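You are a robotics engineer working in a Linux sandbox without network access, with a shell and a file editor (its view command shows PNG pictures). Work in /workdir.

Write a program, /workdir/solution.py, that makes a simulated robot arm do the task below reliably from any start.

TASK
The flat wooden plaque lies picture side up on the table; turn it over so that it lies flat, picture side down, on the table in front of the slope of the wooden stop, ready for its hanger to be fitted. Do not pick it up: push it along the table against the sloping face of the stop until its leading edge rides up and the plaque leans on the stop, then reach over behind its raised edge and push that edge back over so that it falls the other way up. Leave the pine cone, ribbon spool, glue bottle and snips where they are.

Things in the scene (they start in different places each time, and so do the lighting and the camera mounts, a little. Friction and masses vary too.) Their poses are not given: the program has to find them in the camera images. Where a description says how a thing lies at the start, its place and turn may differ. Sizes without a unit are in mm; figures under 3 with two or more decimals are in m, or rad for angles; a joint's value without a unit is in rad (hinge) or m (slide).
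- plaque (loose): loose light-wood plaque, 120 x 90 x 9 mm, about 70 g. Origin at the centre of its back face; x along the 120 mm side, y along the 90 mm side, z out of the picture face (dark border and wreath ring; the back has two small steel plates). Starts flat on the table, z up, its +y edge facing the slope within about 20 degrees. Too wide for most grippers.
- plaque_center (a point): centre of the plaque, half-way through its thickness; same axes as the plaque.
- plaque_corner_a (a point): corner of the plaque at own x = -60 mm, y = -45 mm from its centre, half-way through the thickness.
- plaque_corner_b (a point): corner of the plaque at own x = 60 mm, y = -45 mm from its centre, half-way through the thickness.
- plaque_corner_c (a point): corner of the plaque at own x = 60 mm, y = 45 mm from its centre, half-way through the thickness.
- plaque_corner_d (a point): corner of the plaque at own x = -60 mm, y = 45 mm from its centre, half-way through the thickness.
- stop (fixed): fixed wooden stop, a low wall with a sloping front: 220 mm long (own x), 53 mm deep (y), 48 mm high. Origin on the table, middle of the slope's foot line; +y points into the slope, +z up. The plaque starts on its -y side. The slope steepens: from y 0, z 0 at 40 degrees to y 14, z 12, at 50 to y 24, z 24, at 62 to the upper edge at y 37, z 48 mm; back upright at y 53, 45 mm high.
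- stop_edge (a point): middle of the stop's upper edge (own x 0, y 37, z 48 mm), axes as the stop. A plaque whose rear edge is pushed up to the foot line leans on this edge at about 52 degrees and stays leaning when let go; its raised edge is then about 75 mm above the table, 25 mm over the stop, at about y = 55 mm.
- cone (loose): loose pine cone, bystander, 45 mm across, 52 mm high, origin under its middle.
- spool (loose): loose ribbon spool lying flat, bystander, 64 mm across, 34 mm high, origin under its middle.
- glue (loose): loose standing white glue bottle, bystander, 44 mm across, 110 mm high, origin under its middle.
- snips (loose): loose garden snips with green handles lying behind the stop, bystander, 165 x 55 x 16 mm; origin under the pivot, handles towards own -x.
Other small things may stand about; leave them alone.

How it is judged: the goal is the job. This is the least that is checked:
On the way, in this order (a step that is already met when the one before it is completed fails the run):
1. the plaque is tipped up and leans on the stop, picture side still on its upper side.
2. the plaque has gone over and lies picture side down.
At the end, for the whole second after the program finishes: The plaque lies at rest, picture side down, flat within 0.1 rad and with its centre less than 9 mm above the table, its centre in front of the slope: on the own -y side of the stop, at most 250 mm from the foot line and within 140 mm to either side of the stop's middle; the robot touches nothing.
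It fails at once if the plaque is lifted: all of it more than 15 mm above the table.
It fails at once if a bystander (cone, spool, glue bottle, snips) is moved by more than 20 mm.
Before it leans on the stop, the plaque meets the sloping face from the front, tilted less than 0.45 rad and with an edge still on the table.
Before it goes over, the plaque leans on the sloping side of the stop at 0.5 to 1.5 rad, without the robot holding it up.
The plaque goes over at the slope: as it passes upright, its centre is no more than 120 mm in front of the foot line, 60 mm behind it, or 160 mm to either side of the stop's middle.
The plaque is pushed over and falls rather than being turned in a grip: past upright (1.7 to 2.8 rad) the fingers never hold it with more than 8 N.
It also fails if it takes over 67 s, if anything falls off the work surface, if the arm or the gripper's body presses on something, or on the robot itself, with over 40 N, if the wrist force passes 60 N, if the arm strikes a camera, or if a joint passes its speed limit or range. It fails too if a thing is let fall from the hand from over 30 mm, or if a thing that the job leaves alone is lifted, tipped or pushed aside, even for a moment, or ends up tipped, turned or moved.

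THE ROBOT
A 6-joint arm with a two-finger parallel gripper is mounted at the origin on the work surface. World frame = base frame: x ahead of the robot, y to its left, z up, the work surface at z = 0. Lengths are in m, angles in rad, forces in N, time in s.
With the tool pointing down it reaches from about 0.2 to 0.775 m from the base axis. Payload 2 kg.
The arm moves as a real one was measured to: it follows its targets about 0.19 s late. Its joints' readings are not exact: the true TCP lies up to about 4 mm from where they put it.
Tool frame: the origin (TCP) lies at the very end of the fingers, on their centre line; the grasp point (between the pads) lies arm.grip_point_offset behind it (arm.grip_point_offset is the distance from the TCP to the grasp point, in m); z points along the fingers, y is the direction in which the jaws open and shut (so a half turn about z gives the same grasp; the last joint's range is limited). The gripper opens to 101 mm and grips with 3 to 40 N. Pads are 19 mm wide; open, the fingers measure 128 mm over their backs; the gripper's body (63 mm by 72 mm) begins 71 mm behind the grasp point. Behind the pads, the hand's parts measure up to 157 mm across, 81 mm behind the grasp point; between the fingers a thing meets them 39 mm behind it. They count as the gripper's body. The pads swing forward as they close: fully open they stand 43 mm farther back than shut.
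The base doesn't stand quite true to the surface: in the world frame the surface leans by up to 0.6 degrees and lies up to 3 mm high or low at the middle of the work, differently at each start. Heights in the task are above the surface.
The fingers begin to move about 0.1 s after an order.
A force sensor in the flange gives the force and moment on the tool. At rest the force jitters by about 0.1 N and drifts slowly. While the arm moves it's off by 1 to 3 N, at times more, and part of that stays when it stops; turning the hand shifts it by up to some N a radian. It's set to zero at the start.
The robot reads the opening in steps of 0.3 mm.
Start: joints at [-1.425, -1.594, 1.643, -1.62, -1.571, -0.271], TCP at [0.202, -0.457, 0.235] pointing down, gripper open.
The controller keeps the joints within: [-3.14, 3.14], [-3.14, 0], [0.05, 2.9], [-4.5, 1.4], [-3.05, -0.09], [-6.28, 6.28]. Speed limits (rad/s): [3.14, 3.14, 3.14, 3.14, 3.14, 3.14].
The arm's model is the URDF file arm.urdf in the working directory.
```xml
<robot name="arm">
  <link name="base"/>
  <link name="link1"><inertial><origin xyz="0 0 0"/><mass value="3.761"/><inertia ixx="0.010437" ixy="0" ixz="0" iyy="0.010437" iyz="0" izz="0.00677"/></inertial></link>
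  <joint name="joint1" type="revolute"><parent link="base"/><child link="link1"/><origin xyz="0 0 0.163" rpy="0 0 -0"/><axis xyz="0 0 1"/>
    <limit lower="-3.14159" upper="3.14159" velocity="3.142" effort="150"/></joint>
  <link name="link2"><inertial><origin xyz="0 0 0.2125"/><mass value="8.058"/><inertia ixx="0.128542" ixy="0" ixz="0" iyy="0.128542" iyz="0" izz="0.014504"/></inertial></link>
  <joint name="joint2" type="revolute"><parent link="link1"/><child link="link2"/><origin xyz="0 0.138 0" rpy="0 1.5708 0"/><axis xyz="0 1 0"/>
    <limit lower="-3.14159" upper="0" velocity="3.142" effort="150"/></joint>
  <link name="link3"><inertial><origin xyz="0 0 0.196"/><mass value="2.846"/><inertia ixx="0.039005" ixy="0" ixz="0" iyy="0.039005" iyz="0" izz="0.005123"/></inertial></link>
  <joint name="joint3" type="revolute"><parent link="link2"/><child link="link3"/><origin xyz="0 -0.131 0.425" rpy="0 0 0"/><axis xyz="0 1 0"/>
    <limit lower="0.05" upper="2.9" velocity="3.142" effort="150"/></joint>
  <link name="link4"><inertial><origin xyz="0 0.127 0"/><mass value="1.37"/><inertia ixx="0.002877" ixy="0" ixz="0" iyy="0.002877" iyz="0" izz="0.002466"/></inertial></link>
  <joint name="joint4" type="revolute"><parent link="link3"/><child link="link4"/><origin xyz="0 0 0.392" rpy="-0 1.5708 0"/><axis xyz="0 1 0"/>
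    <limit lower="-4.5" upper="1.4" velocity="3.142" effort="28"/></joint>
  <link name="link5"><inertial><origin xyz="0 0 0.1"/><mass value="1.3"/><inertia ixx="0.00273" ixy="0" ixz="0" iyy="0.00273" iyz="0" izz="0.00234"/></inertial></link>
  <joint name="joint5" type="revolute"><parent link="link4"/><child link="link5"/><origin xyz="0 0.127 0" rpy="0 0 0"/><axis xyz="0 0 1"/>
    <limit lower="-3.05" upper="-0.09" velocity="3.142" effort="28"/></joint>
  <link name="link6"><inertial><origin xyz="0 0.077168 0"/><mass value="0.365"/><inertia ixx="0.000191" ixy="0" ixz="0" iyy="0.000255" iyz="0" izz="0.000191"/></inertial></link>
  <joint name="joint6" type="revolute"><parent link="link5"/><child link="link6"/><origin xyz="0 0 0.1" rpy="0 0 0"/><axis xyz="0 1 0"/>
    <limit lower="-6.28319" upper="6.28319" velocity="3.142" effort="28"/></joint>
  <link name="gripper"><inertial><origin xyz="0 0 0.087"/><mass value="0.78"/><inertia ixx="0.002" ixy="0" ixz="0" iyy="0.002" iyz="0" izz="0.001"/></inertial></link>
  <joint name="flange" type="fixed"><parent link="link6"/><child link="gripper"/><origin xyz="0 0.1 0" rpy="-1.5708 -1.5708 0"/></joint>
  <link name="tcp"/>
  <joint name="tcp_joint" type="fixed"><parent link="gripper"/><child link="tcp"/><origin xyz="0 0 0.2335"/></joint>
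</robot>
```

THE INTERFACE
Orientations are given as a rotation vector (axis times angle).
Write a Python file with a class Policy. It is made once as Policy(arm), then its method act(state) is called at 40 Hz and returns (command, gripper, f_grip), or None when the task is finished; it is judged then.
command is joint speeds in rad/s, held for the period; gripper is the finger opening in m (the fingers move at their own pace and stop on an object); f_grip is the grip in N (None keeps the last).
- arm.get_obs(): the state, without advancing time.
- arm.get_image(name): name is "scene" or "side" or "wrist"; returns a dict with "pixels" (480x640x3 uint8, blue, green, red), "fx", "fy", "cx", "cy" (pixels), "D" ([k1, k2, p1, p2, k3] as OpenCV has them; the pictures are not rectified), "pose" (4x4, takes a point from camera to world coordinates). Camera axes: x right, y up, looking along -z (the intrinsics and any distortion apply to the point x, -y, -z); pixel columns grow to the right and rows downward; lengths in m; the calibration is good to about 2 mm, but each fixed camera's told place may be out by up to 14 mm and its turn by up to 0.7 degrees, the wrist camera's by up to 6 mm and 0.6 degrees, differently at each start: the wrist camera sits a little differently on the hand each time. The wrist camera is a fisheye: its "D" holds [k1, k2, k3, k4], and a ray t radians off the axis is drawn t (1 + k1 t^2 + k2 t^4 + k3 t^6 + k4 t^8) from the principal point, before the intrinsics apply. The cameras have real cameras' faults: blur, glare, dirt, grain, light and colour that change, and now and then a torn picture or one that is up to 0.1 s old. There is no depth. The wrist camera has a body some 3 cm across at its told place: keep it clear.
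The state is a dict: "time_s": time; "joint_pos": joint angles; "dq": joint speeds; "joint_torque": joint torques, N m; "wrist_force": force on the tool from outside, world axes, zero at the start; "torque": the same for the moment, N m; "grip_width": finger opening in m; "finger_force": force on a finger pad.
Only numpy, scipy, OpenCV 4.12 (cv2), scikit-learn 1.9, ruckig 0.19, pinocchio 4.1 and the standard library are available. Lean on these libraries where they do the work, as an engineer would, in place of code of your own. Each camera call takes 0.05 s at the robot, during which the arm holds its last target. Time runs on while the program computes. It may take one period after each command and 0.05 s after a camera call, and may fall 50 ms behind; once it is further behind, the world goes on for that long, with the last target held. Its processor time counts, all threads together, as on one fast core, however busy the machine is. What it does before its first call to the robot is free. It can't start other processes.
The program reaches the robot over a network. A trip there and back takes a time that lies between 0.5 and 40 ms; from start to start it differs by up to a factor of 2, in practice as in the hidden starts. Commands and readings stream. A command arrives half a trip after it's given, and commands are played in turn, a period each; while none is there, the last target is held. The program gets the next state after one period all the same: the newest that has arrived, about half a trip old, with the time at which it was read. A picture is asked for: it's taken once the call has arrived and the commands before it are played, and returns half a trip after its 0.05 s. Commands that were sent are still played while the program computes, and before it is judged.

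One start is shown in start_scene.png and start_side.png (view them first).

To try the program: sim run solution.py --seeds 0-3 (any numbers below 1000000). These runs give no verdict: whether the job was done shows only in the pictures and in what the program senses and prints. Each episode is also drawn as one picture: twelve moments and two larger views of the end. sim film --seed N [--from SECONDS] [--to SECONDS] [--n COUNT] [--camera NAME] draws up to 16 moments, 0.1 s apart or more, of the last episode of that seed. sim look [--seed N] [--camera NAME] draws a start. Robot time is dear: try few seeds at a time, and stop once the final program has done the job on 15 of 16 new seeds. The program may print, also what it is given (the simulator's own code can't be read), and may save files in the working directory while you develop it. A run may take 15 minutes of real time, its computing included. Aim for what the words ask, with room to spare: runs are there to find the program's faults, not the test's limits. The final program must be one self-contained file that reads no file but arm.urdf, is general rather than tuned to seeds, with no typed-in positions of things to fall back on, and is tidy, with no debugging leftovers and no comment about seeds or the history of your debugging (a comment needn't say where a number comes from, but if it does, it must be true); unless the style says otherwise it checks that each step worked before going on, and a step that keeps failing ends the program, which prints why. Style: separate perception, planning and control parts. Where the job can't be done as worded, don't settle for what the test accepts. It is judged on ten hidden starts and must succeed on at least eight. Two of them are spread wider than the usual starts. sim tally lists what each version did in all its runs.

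View /workdir/start_scene.png

View /workdir/start_side.png

```bash
cd /workdir; ls -la; sim --help; sim run --help; sim look --help; sim film --help; nproc; python -V; pip list 2>/dev/null
```

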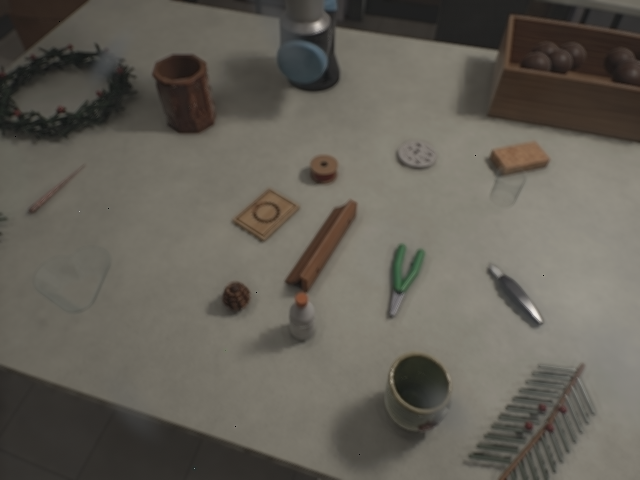

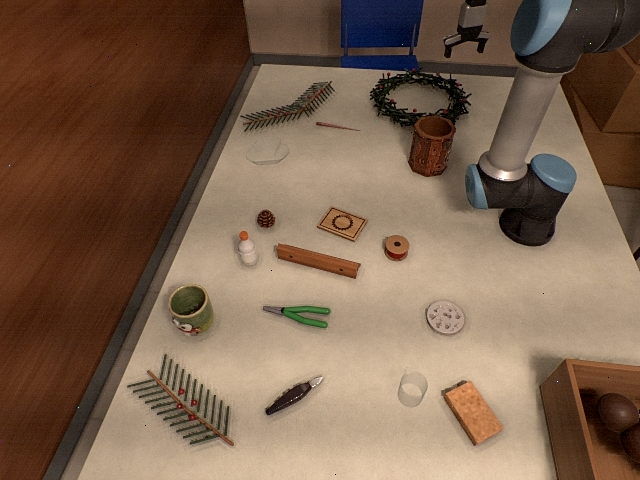

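```text
total 760
drwxr-xr-x  3 agent agent   4096 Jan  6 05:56 .
drwxr-xr-x 23 root  root    4096 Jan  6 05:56 ..
-rw-r--r--  1 agent agent   2854 Jan  1  1970 arm.urdf
drwxr-xr-x  2 agent agent   4096 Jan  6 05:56 pics
-rw-r--r--  1 agent agent 257680 Jan  1  1970 start_scene.png
-rw-r--r--  1 agent agent 503704 Jan  1  1970 start_side.png
usage: sim [-h] {run,look,film,tally} ...

positional arguments:
  {run,look,film,tally}

options:
  -h, --help            show this help message and exit
usage: sim run [-h] [--seeds SEEDS] [--film] program

positional arguments:
  program

options:
  -h, --help     show this help message and exit
  --seeds SEEDS
  --film
usage: sim look [-h] [--seed SEED] [--camera CAMERA]

options:
  -h, --help       show this help message and exit
  --seed SEED
  --camera CAMERA
usage: sim film [-h] [--seed SEED] [--from START] [--to STOP] [--n N]
                [--camera CAMERA]

options:
  -h, --help       show this help message and exit
  --seed SEED
  --from START
  --to STOP
  --n N
  --camera CAMERA
4
Python 3.13.15
```

```bash
cd /workdir; for s in 0 1 2 3 4 5; do for c in scene side; do sim look --seed $s --camera $c; done; done; sim look --seed 0 --camera wrist; ls pics; sim tally
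```

```text
picture: /workdir/pics/look_1.png
picture: /workdir/pics/look_2.png
picture: /workdir/pics/look_3.png
picture: /workdir/pics/look_4.png
picture: /workdir/pics/look_5.png
picture: /workdir/pics/look_6.png
picture: /workdir/pics/look_7.png
picture: /workdir/pics/look_8.png
picture: /workdir/pics/look_9.png
picture: /workdir/pics/look_10.png
picture: /workdir/pics/look_11.png
picture: /workdir/pics/look_12.png
picture: /workdir/pics/look_13.png
look_1.png
look_10.png
look_11.png
look_12.png
look_13.png
look_2.png
look_3.png
look_4.png
look_5.png
look_6.png
look_7.png
look_8.png
look_9.png
no runs yet
```

```bash
cd /workdir; python -c "
import cv2,numpy as np
I=[cv2.imread(f'pics/look_{i}.png') for i in range(1,14)]
print(I[0].shape)
cv2.imwrite('m1.png',np.vstack([np.hstack(I[0:6:2]),np.hstack(I[6:12:2])]))
cv2.imwrite('m2.png',np.vstack([np.hstack(I[1:6:2]),np.hstack(I[7:12:2])]))
"
```

View /workdir/m1.png

View /workdir/m2.png

View /workdir/pics/look_13.png

```text
(480, 640, 3)
```

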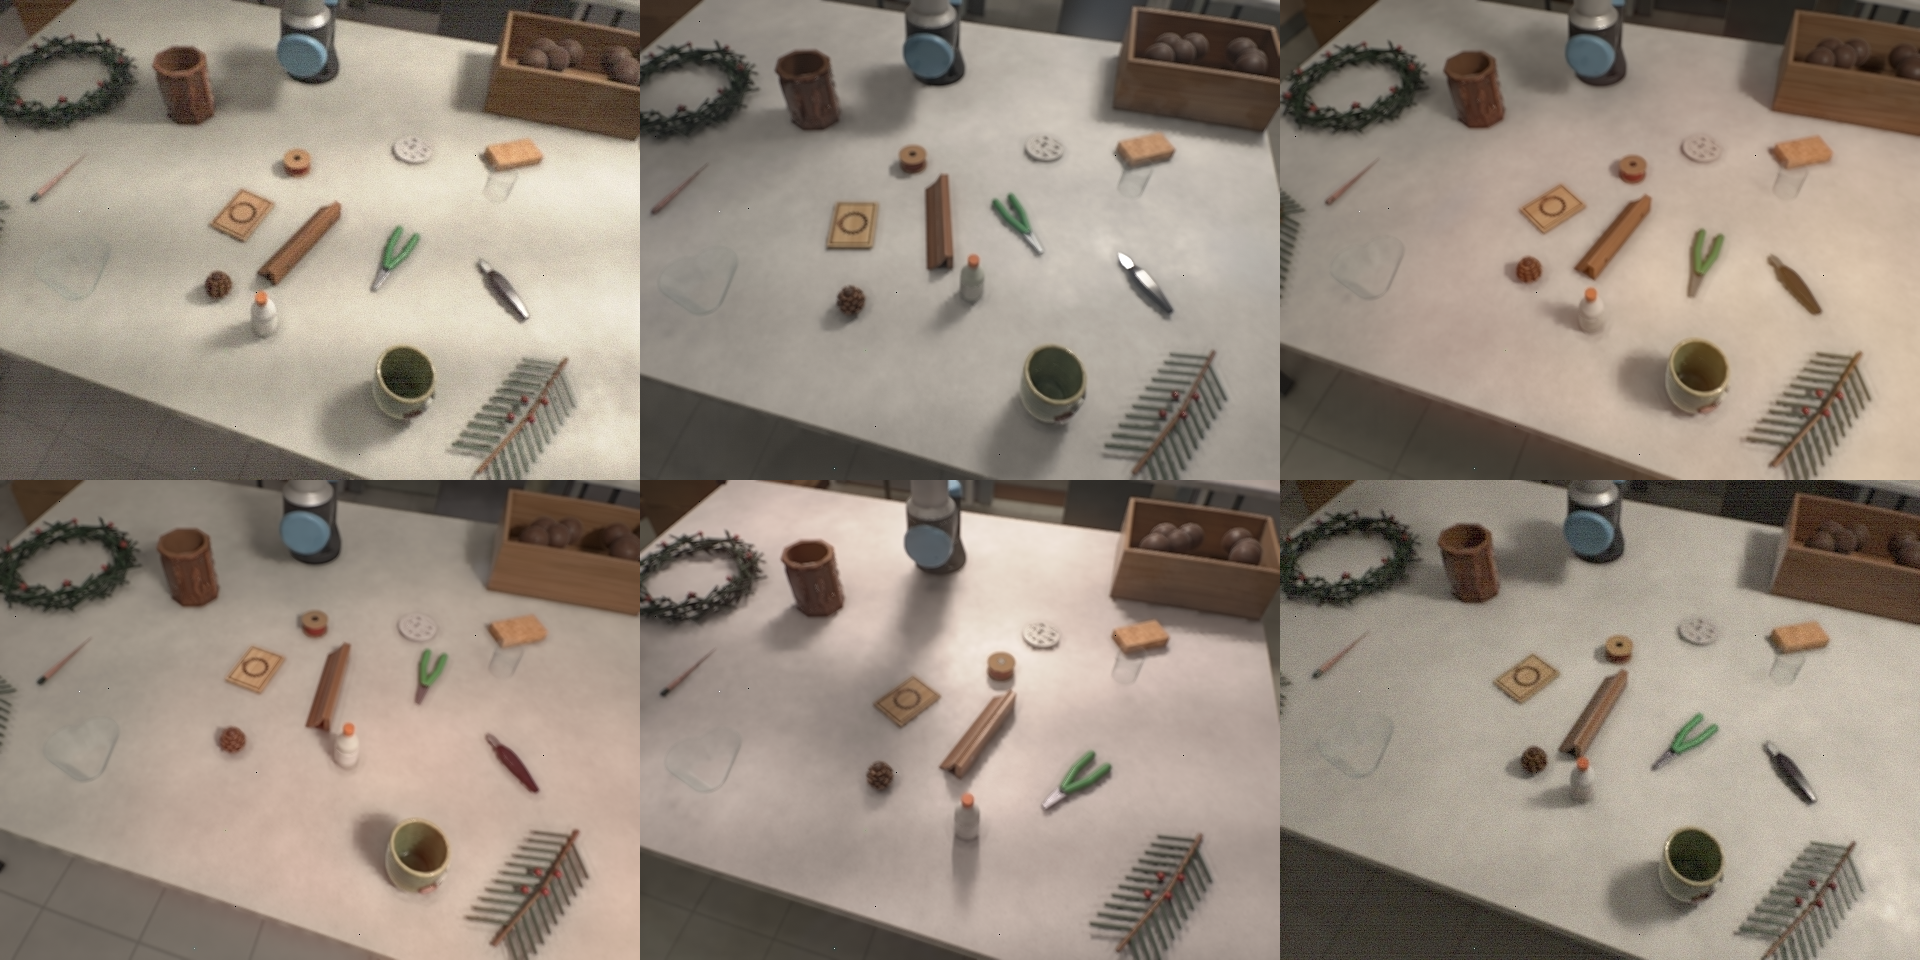

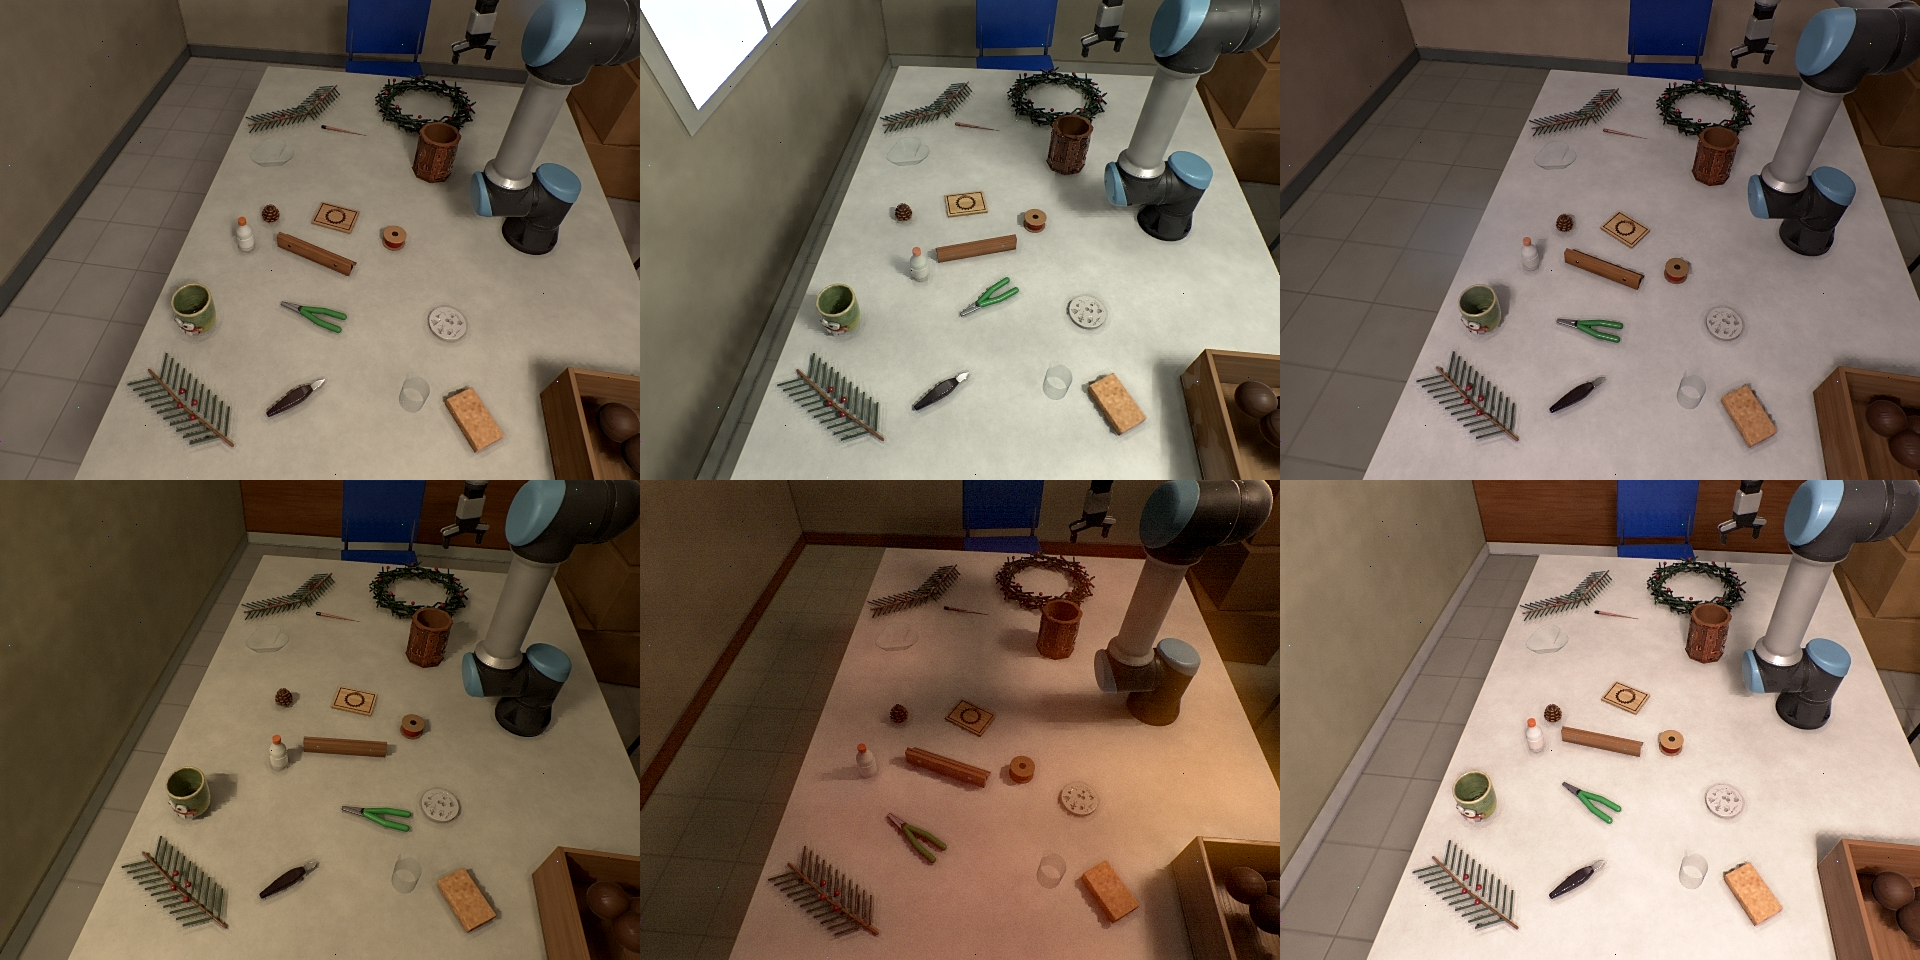

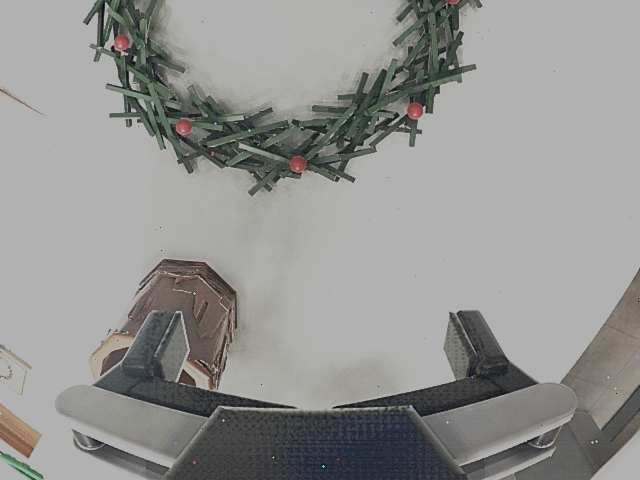

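```bash
mkdir -p /workdir/dev /workdir/data; cd /workdir; cat > dev/probe1.py <<'E'
import numpy as np, pinocchio as pin, pickle, cv2, time, os
DT=0.025
class Policy:
    def __init__(s,arm):
        s.m=pin.buildModelFromUrdf('arm.urdf'); s.d=s.m.createData(); s.f=s.m.getFrameId('tcp')
        s.arm=arm; s.g=s.run(); s.w=0.101; s.rec=[]; s.log=[]
    def fk(s,q):
        pin.framesForwardKinematics(s.m,s.d,q); return s.d.oMf[s.f].homogeneous.copy()
    def ik(s,T,q):
        q=q.copy()
        for i in range(50):
            e=pin.log6(pin.SE3(np.linalg.inv(s.fk(q))@T)).vector
            if np.linalg.norm(e)<1e-6: break
            J=pin.computeFrameJacobian(s.m,s.d,q,s.f,pin.LOCAL); dq=np.linalg.solve(J,e); q+=dq*min(1,.3/abs(dq).max())
        return q
    def pose(s,p,yaw):
        T=np.eye(4); c,n=np.cos(yaw),np.sin(yaw); T[:3,:3]=[[c,n,0],[n,-c,0],[0,0,-1]]; T[:3,3]=p; return T
    def go(s,T,dur):
        q0=s.q.copy(); q1=s.ik(T,q0); n=int(dur/DT)
        for i in range(1,n+1):
            u=i/n; q=q0+(q1-q0)*(10*u**3-15*u**4+6*u**5); v=(q-s.q)/DT; s.q=q; yield v
        for i in range(20): yield np.zeros(6)
    def snap(s,names):
        for n in names:
            im=s.arm.get_image(n); im['name']=n; im['T']=s.fk(np.array(s.st['joint_pos'])); im['w']=s.st['grip_width']; s.rec.append(im)
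    def run(s):
        s.q=np.array(s.st['joint_pos']); print(s.st, s.arm.grip_point_offset); T=s.fk(s.q); print(T)
        s.snap(['scene','side','wrist'])
        for r in s.rec: print({k:v for k,v in r.items() if k!='pixels'})
        print(np.linalg.inv(T)@s.rec[2]['pose'])
        y0=np.arctan2(T[1,0],T[0,0]); print(y0)
        yield from s.go(s.pose([.48,-.08,.25],y0+1.0),2.5); s.snap(['wrist','side','scene'])
        s.w=0.05
        yield from s.go(s.pose([.48,-.08,.15],np.pi/2),2.); s.snap(['wrist','side','scene'])
        s.w=0.0
        yield from s.go(s.pose([.48,-.08,.15],0),2.); s.snap(['wrist','side','scene'])
        yield from s.go(s.pose([.48,.0,.15],-np.pi/2),2.); s.snap(['wrist','side','scene'])
        pickle.dump((s.rec,s.log),open('data/p1.pkl','wb'))
    def act(s,st):
        s.st=st
        try: v=next(s.g)
        except StopIteration: return None
        s.log.append((st,s.q.copy()))
        return v,s.w,10
E
sim run dev/probe1.py --seeds 0; ls data
```

```text
seed 0: ran (12.9 s)
  peaks (forces smoothed over 0.04 s; joint_speed as a share of its limit): {'wrist_N': 0.51, 'joint_speed': 0.5}
  printed:
    {'time_s': 0.0, 'joint_pos': array([-1.4253  , -1.5939  ,  1.643412, -1.6203  , -1.5708  , -0.271308]), 'dq': array([ 0.00111745, -0.000446  , -0.00189563, -0.00129962, -0.00217709,
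           -0.00015295]), 'joint_torque': array([-9.47070185e-02, -2.11821127e+01, -2.25419163e+01, -2.42041851e+00,
           -1.02833501e-02,  1.96841207e-03]), 'wrist_force': array([0., 0., 0.]), 'torque': array([-5.94275916e-05, -8.36165200e-04,  5.05805025e-04]), 'finger_force': 0.0, 'grip_width': 0.100683} 0.015
    [[ 4.04843801e-01 -9.14385858e-01 -9.26547767e-06  2.02420401e-01]
     [-9.14385858e-01 -4.04843801e-01  1.34879745e-05 -4.57180838e-01]
     [-1.60842844e-05  3.01169888e-06 -1.00000000e+00  2.34982832e-01]
     [ 0.00000000e+00  0.00000000e+00  0.00000000e+00  1.00000000e+00]]
    {'fx': 485.0, 'fy': 485.0, 'cx': 310.5, 'cy': 219.0, 'D': array([ 0.16, -0.22,  0.  ,  0.  ,  0.  ]), 'pose': array([[-0.30642473, -0.7367299 ,  0.60277105,  1.1562783 ],
           [ 0.95172335, -0.24913951,  0.17931028,  0.35776683],
           [ 0.01807083,  0.62861638,  0.77750556,  0.83787487],
           [ 0.        ,  0.        ,  0.        ,  1.        ]]), 'name': 'scene', 'T': array([[ 4.04843801e-01, -9.14385858e-01, -9.26547767e-06,
             2.02420401e-01],
           [-9.14385858e-01, -4.04843801e-01,  1.34879745e-05,
            -4.57180838e-01],
           [-1.60842844e-05,  3.01169888e-06, -1.00000000e+00,
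             2.34982832e-01],
           [ 0.00000000e+00,  0.00000000e+00,  0.00000000e+00,
             1.00000000e+00]]), 'w': 0.100683}
    {'fx': 432.1133333333333, 'fy': 431.56666666666666, 'cx': 324.15333333333336, 'cy': 239.78666666666666, 'D': array([-0.0562 ,  0.06441,  0.0006 ,  0.00081, -0.02084]), 'pose': array([[-0.98920551,  0.12334877, -0.07910464,  0.47997531],
           [-0.14534094, -0.75712894,  0.63689229,  0.8924154 ],
           [ 0.01866747,  0.6415145 ,  0.76688374,  0.92813512],
           [ 0.        ,  0.        ,  0.        ,  1.        ]]), 'name': 'side', 'T': array([[ 4.04843801e-01, -9.14385858e-01, -9.26547767e-06,
             2.02420401e-01],
           [-9.14385858e-01, -4.04843801e-01,  1.34879745e-05,
            -4.57180838e-01],
           [-1.60842844e-05,  3.01169888e-06, -1.00000000e+00,
             2.34982832e-01],
           [ 0.00000000e+00,  0.00000000e+00,  0.00000000e+00,
             1.00000000e+00]]), 'w': 0.100683}
    {'fx': 419.3, 'fy': 419.0, 'cx': 319.5, 'cy': 239.5, 'D': array([-0.012,  0.   ,  0.   ,  0.   ]), 'pose': array([[-9.14001122e-01,  3.71312172e-01,  1.63490737e-01,
             2.35973195e-01],
           [-4.05711261e-01, -8.37067793e-01, -3.67036622e-01,
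            -5.41678659e-01],
           [ 5.67665016e-04, -4.01801917e-01,  9.15726431e-01,
             4.08932641e-01],
           [ 0.00000000e+00,  0.00000000e+00,  0.00000000e+00,
             1.00000000e+00]]), 'name': 'wrist', 'T': array([[ 4.04843801e-01, -9.14385858e-01, -9.26547767e-06,
             2.02420401e-01],
           [-9.14385858e-01, -4.04843801e-01,  1.34879745e-05,
            -4.57180838e-01],
           [-1.60842844e-05,  3.01169888e-06, -1.00000000e+00,
             2.34982832e-01],
           [ 0.00000000e+00,  0.00000000e+00,  0.00000000e+00,
             1.00000000e+00]]), 'w': 0.100683}
    [[ 9.48942616e-04  9.15732846e-01  4.01786579e-01  9.08444555e-02]
     [ 9.99999390e-01 -6.42101713e-04 -8.98358551e-04  3.52874258e-03]
     [-5.64668582e-04  4.01787186e-01 -9.15732897e-01 -1.73951259e-01]
     [ 0.00000000e+00  0.00000000e+00  0.00000000e+00  1.00000000e+00]]
    -1.1539883267607909
seed 0 drawn, picture: /workdir/pics/film_1_0.png
1 run
p1.pkl
```

```bash
cd /workdir; python -c "
import cv2,numpy as np,pickle
rec,log=pickle.load(open('data/p1.pkl','rb'))
W=[r['pixels'] for r in rec if r['name']=='wrist'][1:]
cv2.imwrite('m1.png',np.vstack([np.hstack(W[:2]),np.hstack(W[2:])]))
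W=[cv2.resize(r['pixels'][40:280,180:500],None,fx=2,fy=2,interpolation=cv2.INTER_CUBIC) for r in rec if r['name']=='side'][1:]
cv2.imwrite('m2.png',np.vstack([np.hstack(W[:2]),np.hstack(W[2:])]))
np.set_printoptions(precision=4,suppress=True,linewidth=200)
for r in rec:
  if r['name']=='wrist': print(np.linalg.inv(r['T'])@r['pose'], r['w'])
for st,q in log[::12]: print(round(st['time_s'],3),st['joint_pos']-q,st['wrist_force'],st['grip_width'])
"
```

View /workdir/m1.png

View /workdir/m2.png

View /workdir/pics/film_1_0.png

```text
[[ 0.0009  0.9157  0.4018  0.0908]
 [ 1.     -0.0006 -0.0009  0.0035]
 [-0.0006  0.4018 -0.9157 -0.174 ]
 [ 0.      0.      0.      1.    ]] 0.100683
[[ 0.001   0.9157  0.4018  0.0908]
 [ 1.     -0.0007 -0.0009  0.0035]
 [-0.0006  0.4018 -0.9157 -0.1739]
 [ 0.      0.      0.      1.    ]] 0.100683
[[ 0.001   0.9157  0.4018  0.0908]
 [ 1.     -0.0007 -0.0009  0.0035]
 [-0.0006  0.4018 -0.9157 -0.1739]
 [ 0.      0.      0.      1.    ]] 0.049833
[[ 0.0009  0.9157  0.4018  0.0908]
 [ 1.     -0.0006 -0.0009  0.0035]
 [-0.0006  0.4018 -0.9157 -0.1739]
 [ 0.      0.      0.      1.    ]] -0.0
[[ 0.0009  0.9157  0.4018  0.0908]
 [ 1.     -0.0006 -0.0009  0.0035]
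 [-0.0006  0.4018 -0.9157 -0.1739]
 [ 0.      0.      0.      1.    ]] -0.0
0.0 [-0.  0.  0. -0. -0.  0.] [0. 0. 0.] 0.100683
0.508 [-0.0159  0.0006  0.0001 -0.0006 -0.      0.0003] [-0.5961 -0.134  -0.5942] 0.100683
0.808 [-0.0675  0.0024  0.0004 -0.0027 -0.0001  0.0013] [-1.5973 -0.8406 -0.1563] 0.100683
1.108 [-0.1258  0.0044  0.0007 -0.0051 -0.0001  0.0024] [-1.9434  0.1908 -1.0682] 0.100683
1.408 [-0.1631  0.0057  0.001  -0.0066 -0.      0.0031] [-3.38    0.5824 -0.6281] 0.100683
1.708 [-0.1651  0.0058  0.001  -0.0067  0.      0.0032] [-4.4436 -0.3892 -0.4237] 0.100683
2.008 [-0.131   0.0045  0.0008 -0.0053  0.      0.0025] [-6.6706 -1.561   0.1113] 0.100683
2.308 [-0.0737  0.0025  0.0004 -0.003   0.0001  0.0014] [-7.4714 -1.5178  0.4659] 0.100683
2.608 [-0.0197  0.0006  0.0001 -0.0008  0.0001  0.0004] [-8.2997 -2.7354 -0.5075] 0.100683
2.908 [-0.0013  0.      0.     -0.0001  0.      0.    ] [-8.5053 -3.4536 -0.2007] 0.100683
3.208 [-0.0001  0.     -0.     -0.      0.      0.    ] [-8.2312 -2.9397 -0.8175] 0.100683
3.725 [ 0.     -0.001  -0.0068  0.0077 -0.      0.0514] [-9.0661 -3.1899 -0.6796] 0.087801
4.025 [ 0.     -0.0039 -0.0265  0.0303  0.      0.2015] [-9.513  -2.5879  0.2091] 0.050172
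4.325 [ 0.     -0.0065 -0.044   0.0503 -0.      0.3344] [-11.9451  -5.7805   0.0146] 0.049833
4.625 [ 0.     -0.007  -0.0476  0.0546 -0.      0.3625] [-10.7296 -10.68     0.111 ] 0.049833
4.925 [ 0.     -0.0052 -0.0353  0.0406 -0.      0.2691] [ -9.8318 -13.3567   0.0535] 0.049833
5.225 [ 0.     -0.0021 -0.0144  0.0167 -0.      0.1105] [ -7.3993 -16.2772   0.2193] 0.049833
5.525 [ 0.     -0.0002 -0.0015  0.0018  0.      0.012 ] [ -7.2264 -17.3961   0.1321] 0.049833
5.825 [ 0.     -0.     -0.0001  0.0001 -0.      0.0006] [ -7.2572 -16.8624  -0.0753] 0.049833
6.35 [-0.     -0.     -0.     -0.      0.     -0.0181] [ -6.9575 -16.5998   0.0972] 0.041697
6.65 [ 0.    -0.    -0.     0.    -0.    -0.134] [ -7.3869 -16.5166  -0.0701] 0.003729
6.95 [-0.      0.     -0.      0.     -0.     -0.2721] [ -9.7013 -15.4328   0.8225] -0.0
7.25 [ 0.      0.     -0.     -0.     -0.     -0.3345] [-11.1128 -12.5985  -0.8662] -0.0
7.55 [ 0.     -0.     -0.     -0.      0.     -0.2839] [-11.0801  -7.6233   0.272 ] -0.0
7.85 [ 0.      0.     -0.     -0.      0.     -0.1495] [-9.933  -5.2372  0.385 ] -0.0
8.15 [-0.    -0.    -0.    -0.     0.    -0.027] [-9.9648 -3.797   0.3339] -0.0
8.45 [ 0.     -0.     -0.     -0.     -0.     -0.0015] [-9.9839 -3.7244  1.0184] -0.0
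8.967 [-0.0004  0.     -0.0001 -0.     -0.     -0.0038] [-10.0877  -4.0005   0.6547] -0.0
9.267 [-0.009   0.0009 -0.0009 -0.     -0.     -0.0958] [-9.3421 -3.5417  0.9474] -0.0
9.567 [-0.0238  0.0024 -0.0023 -0.0001 -0.     -0.2545] [-8.7932 -3.0638  0.1291] -0.0
9.867 [-0.0335  0.0034 -0.0033 -0.0001 -0.     -0.3592] [-6.7671 -1.3292 -0.974 ] -0.0
10.167 [-0.0321  0.0033 -0.0032 -0.0001  0.     -0.345 ] [-2.7457  0.7539 -1.0302] -0.0
10.467 [-0.0204  0.0021 -0.002  -0.0001  0.     -0.2195] [ 1.9489  0.2329 -0.0548] -0.0
10.767 [-0.0058  0.0006 -0.0006 -0.      0.     -0.0638] [ 2.3235 -1.2271  0.018 ] -0.0
11.067 [-0.0004  0.     -0.0001  0.      0.     -0.0046] [ 3.4343 -1.4977 -0.6969] -0.0
```

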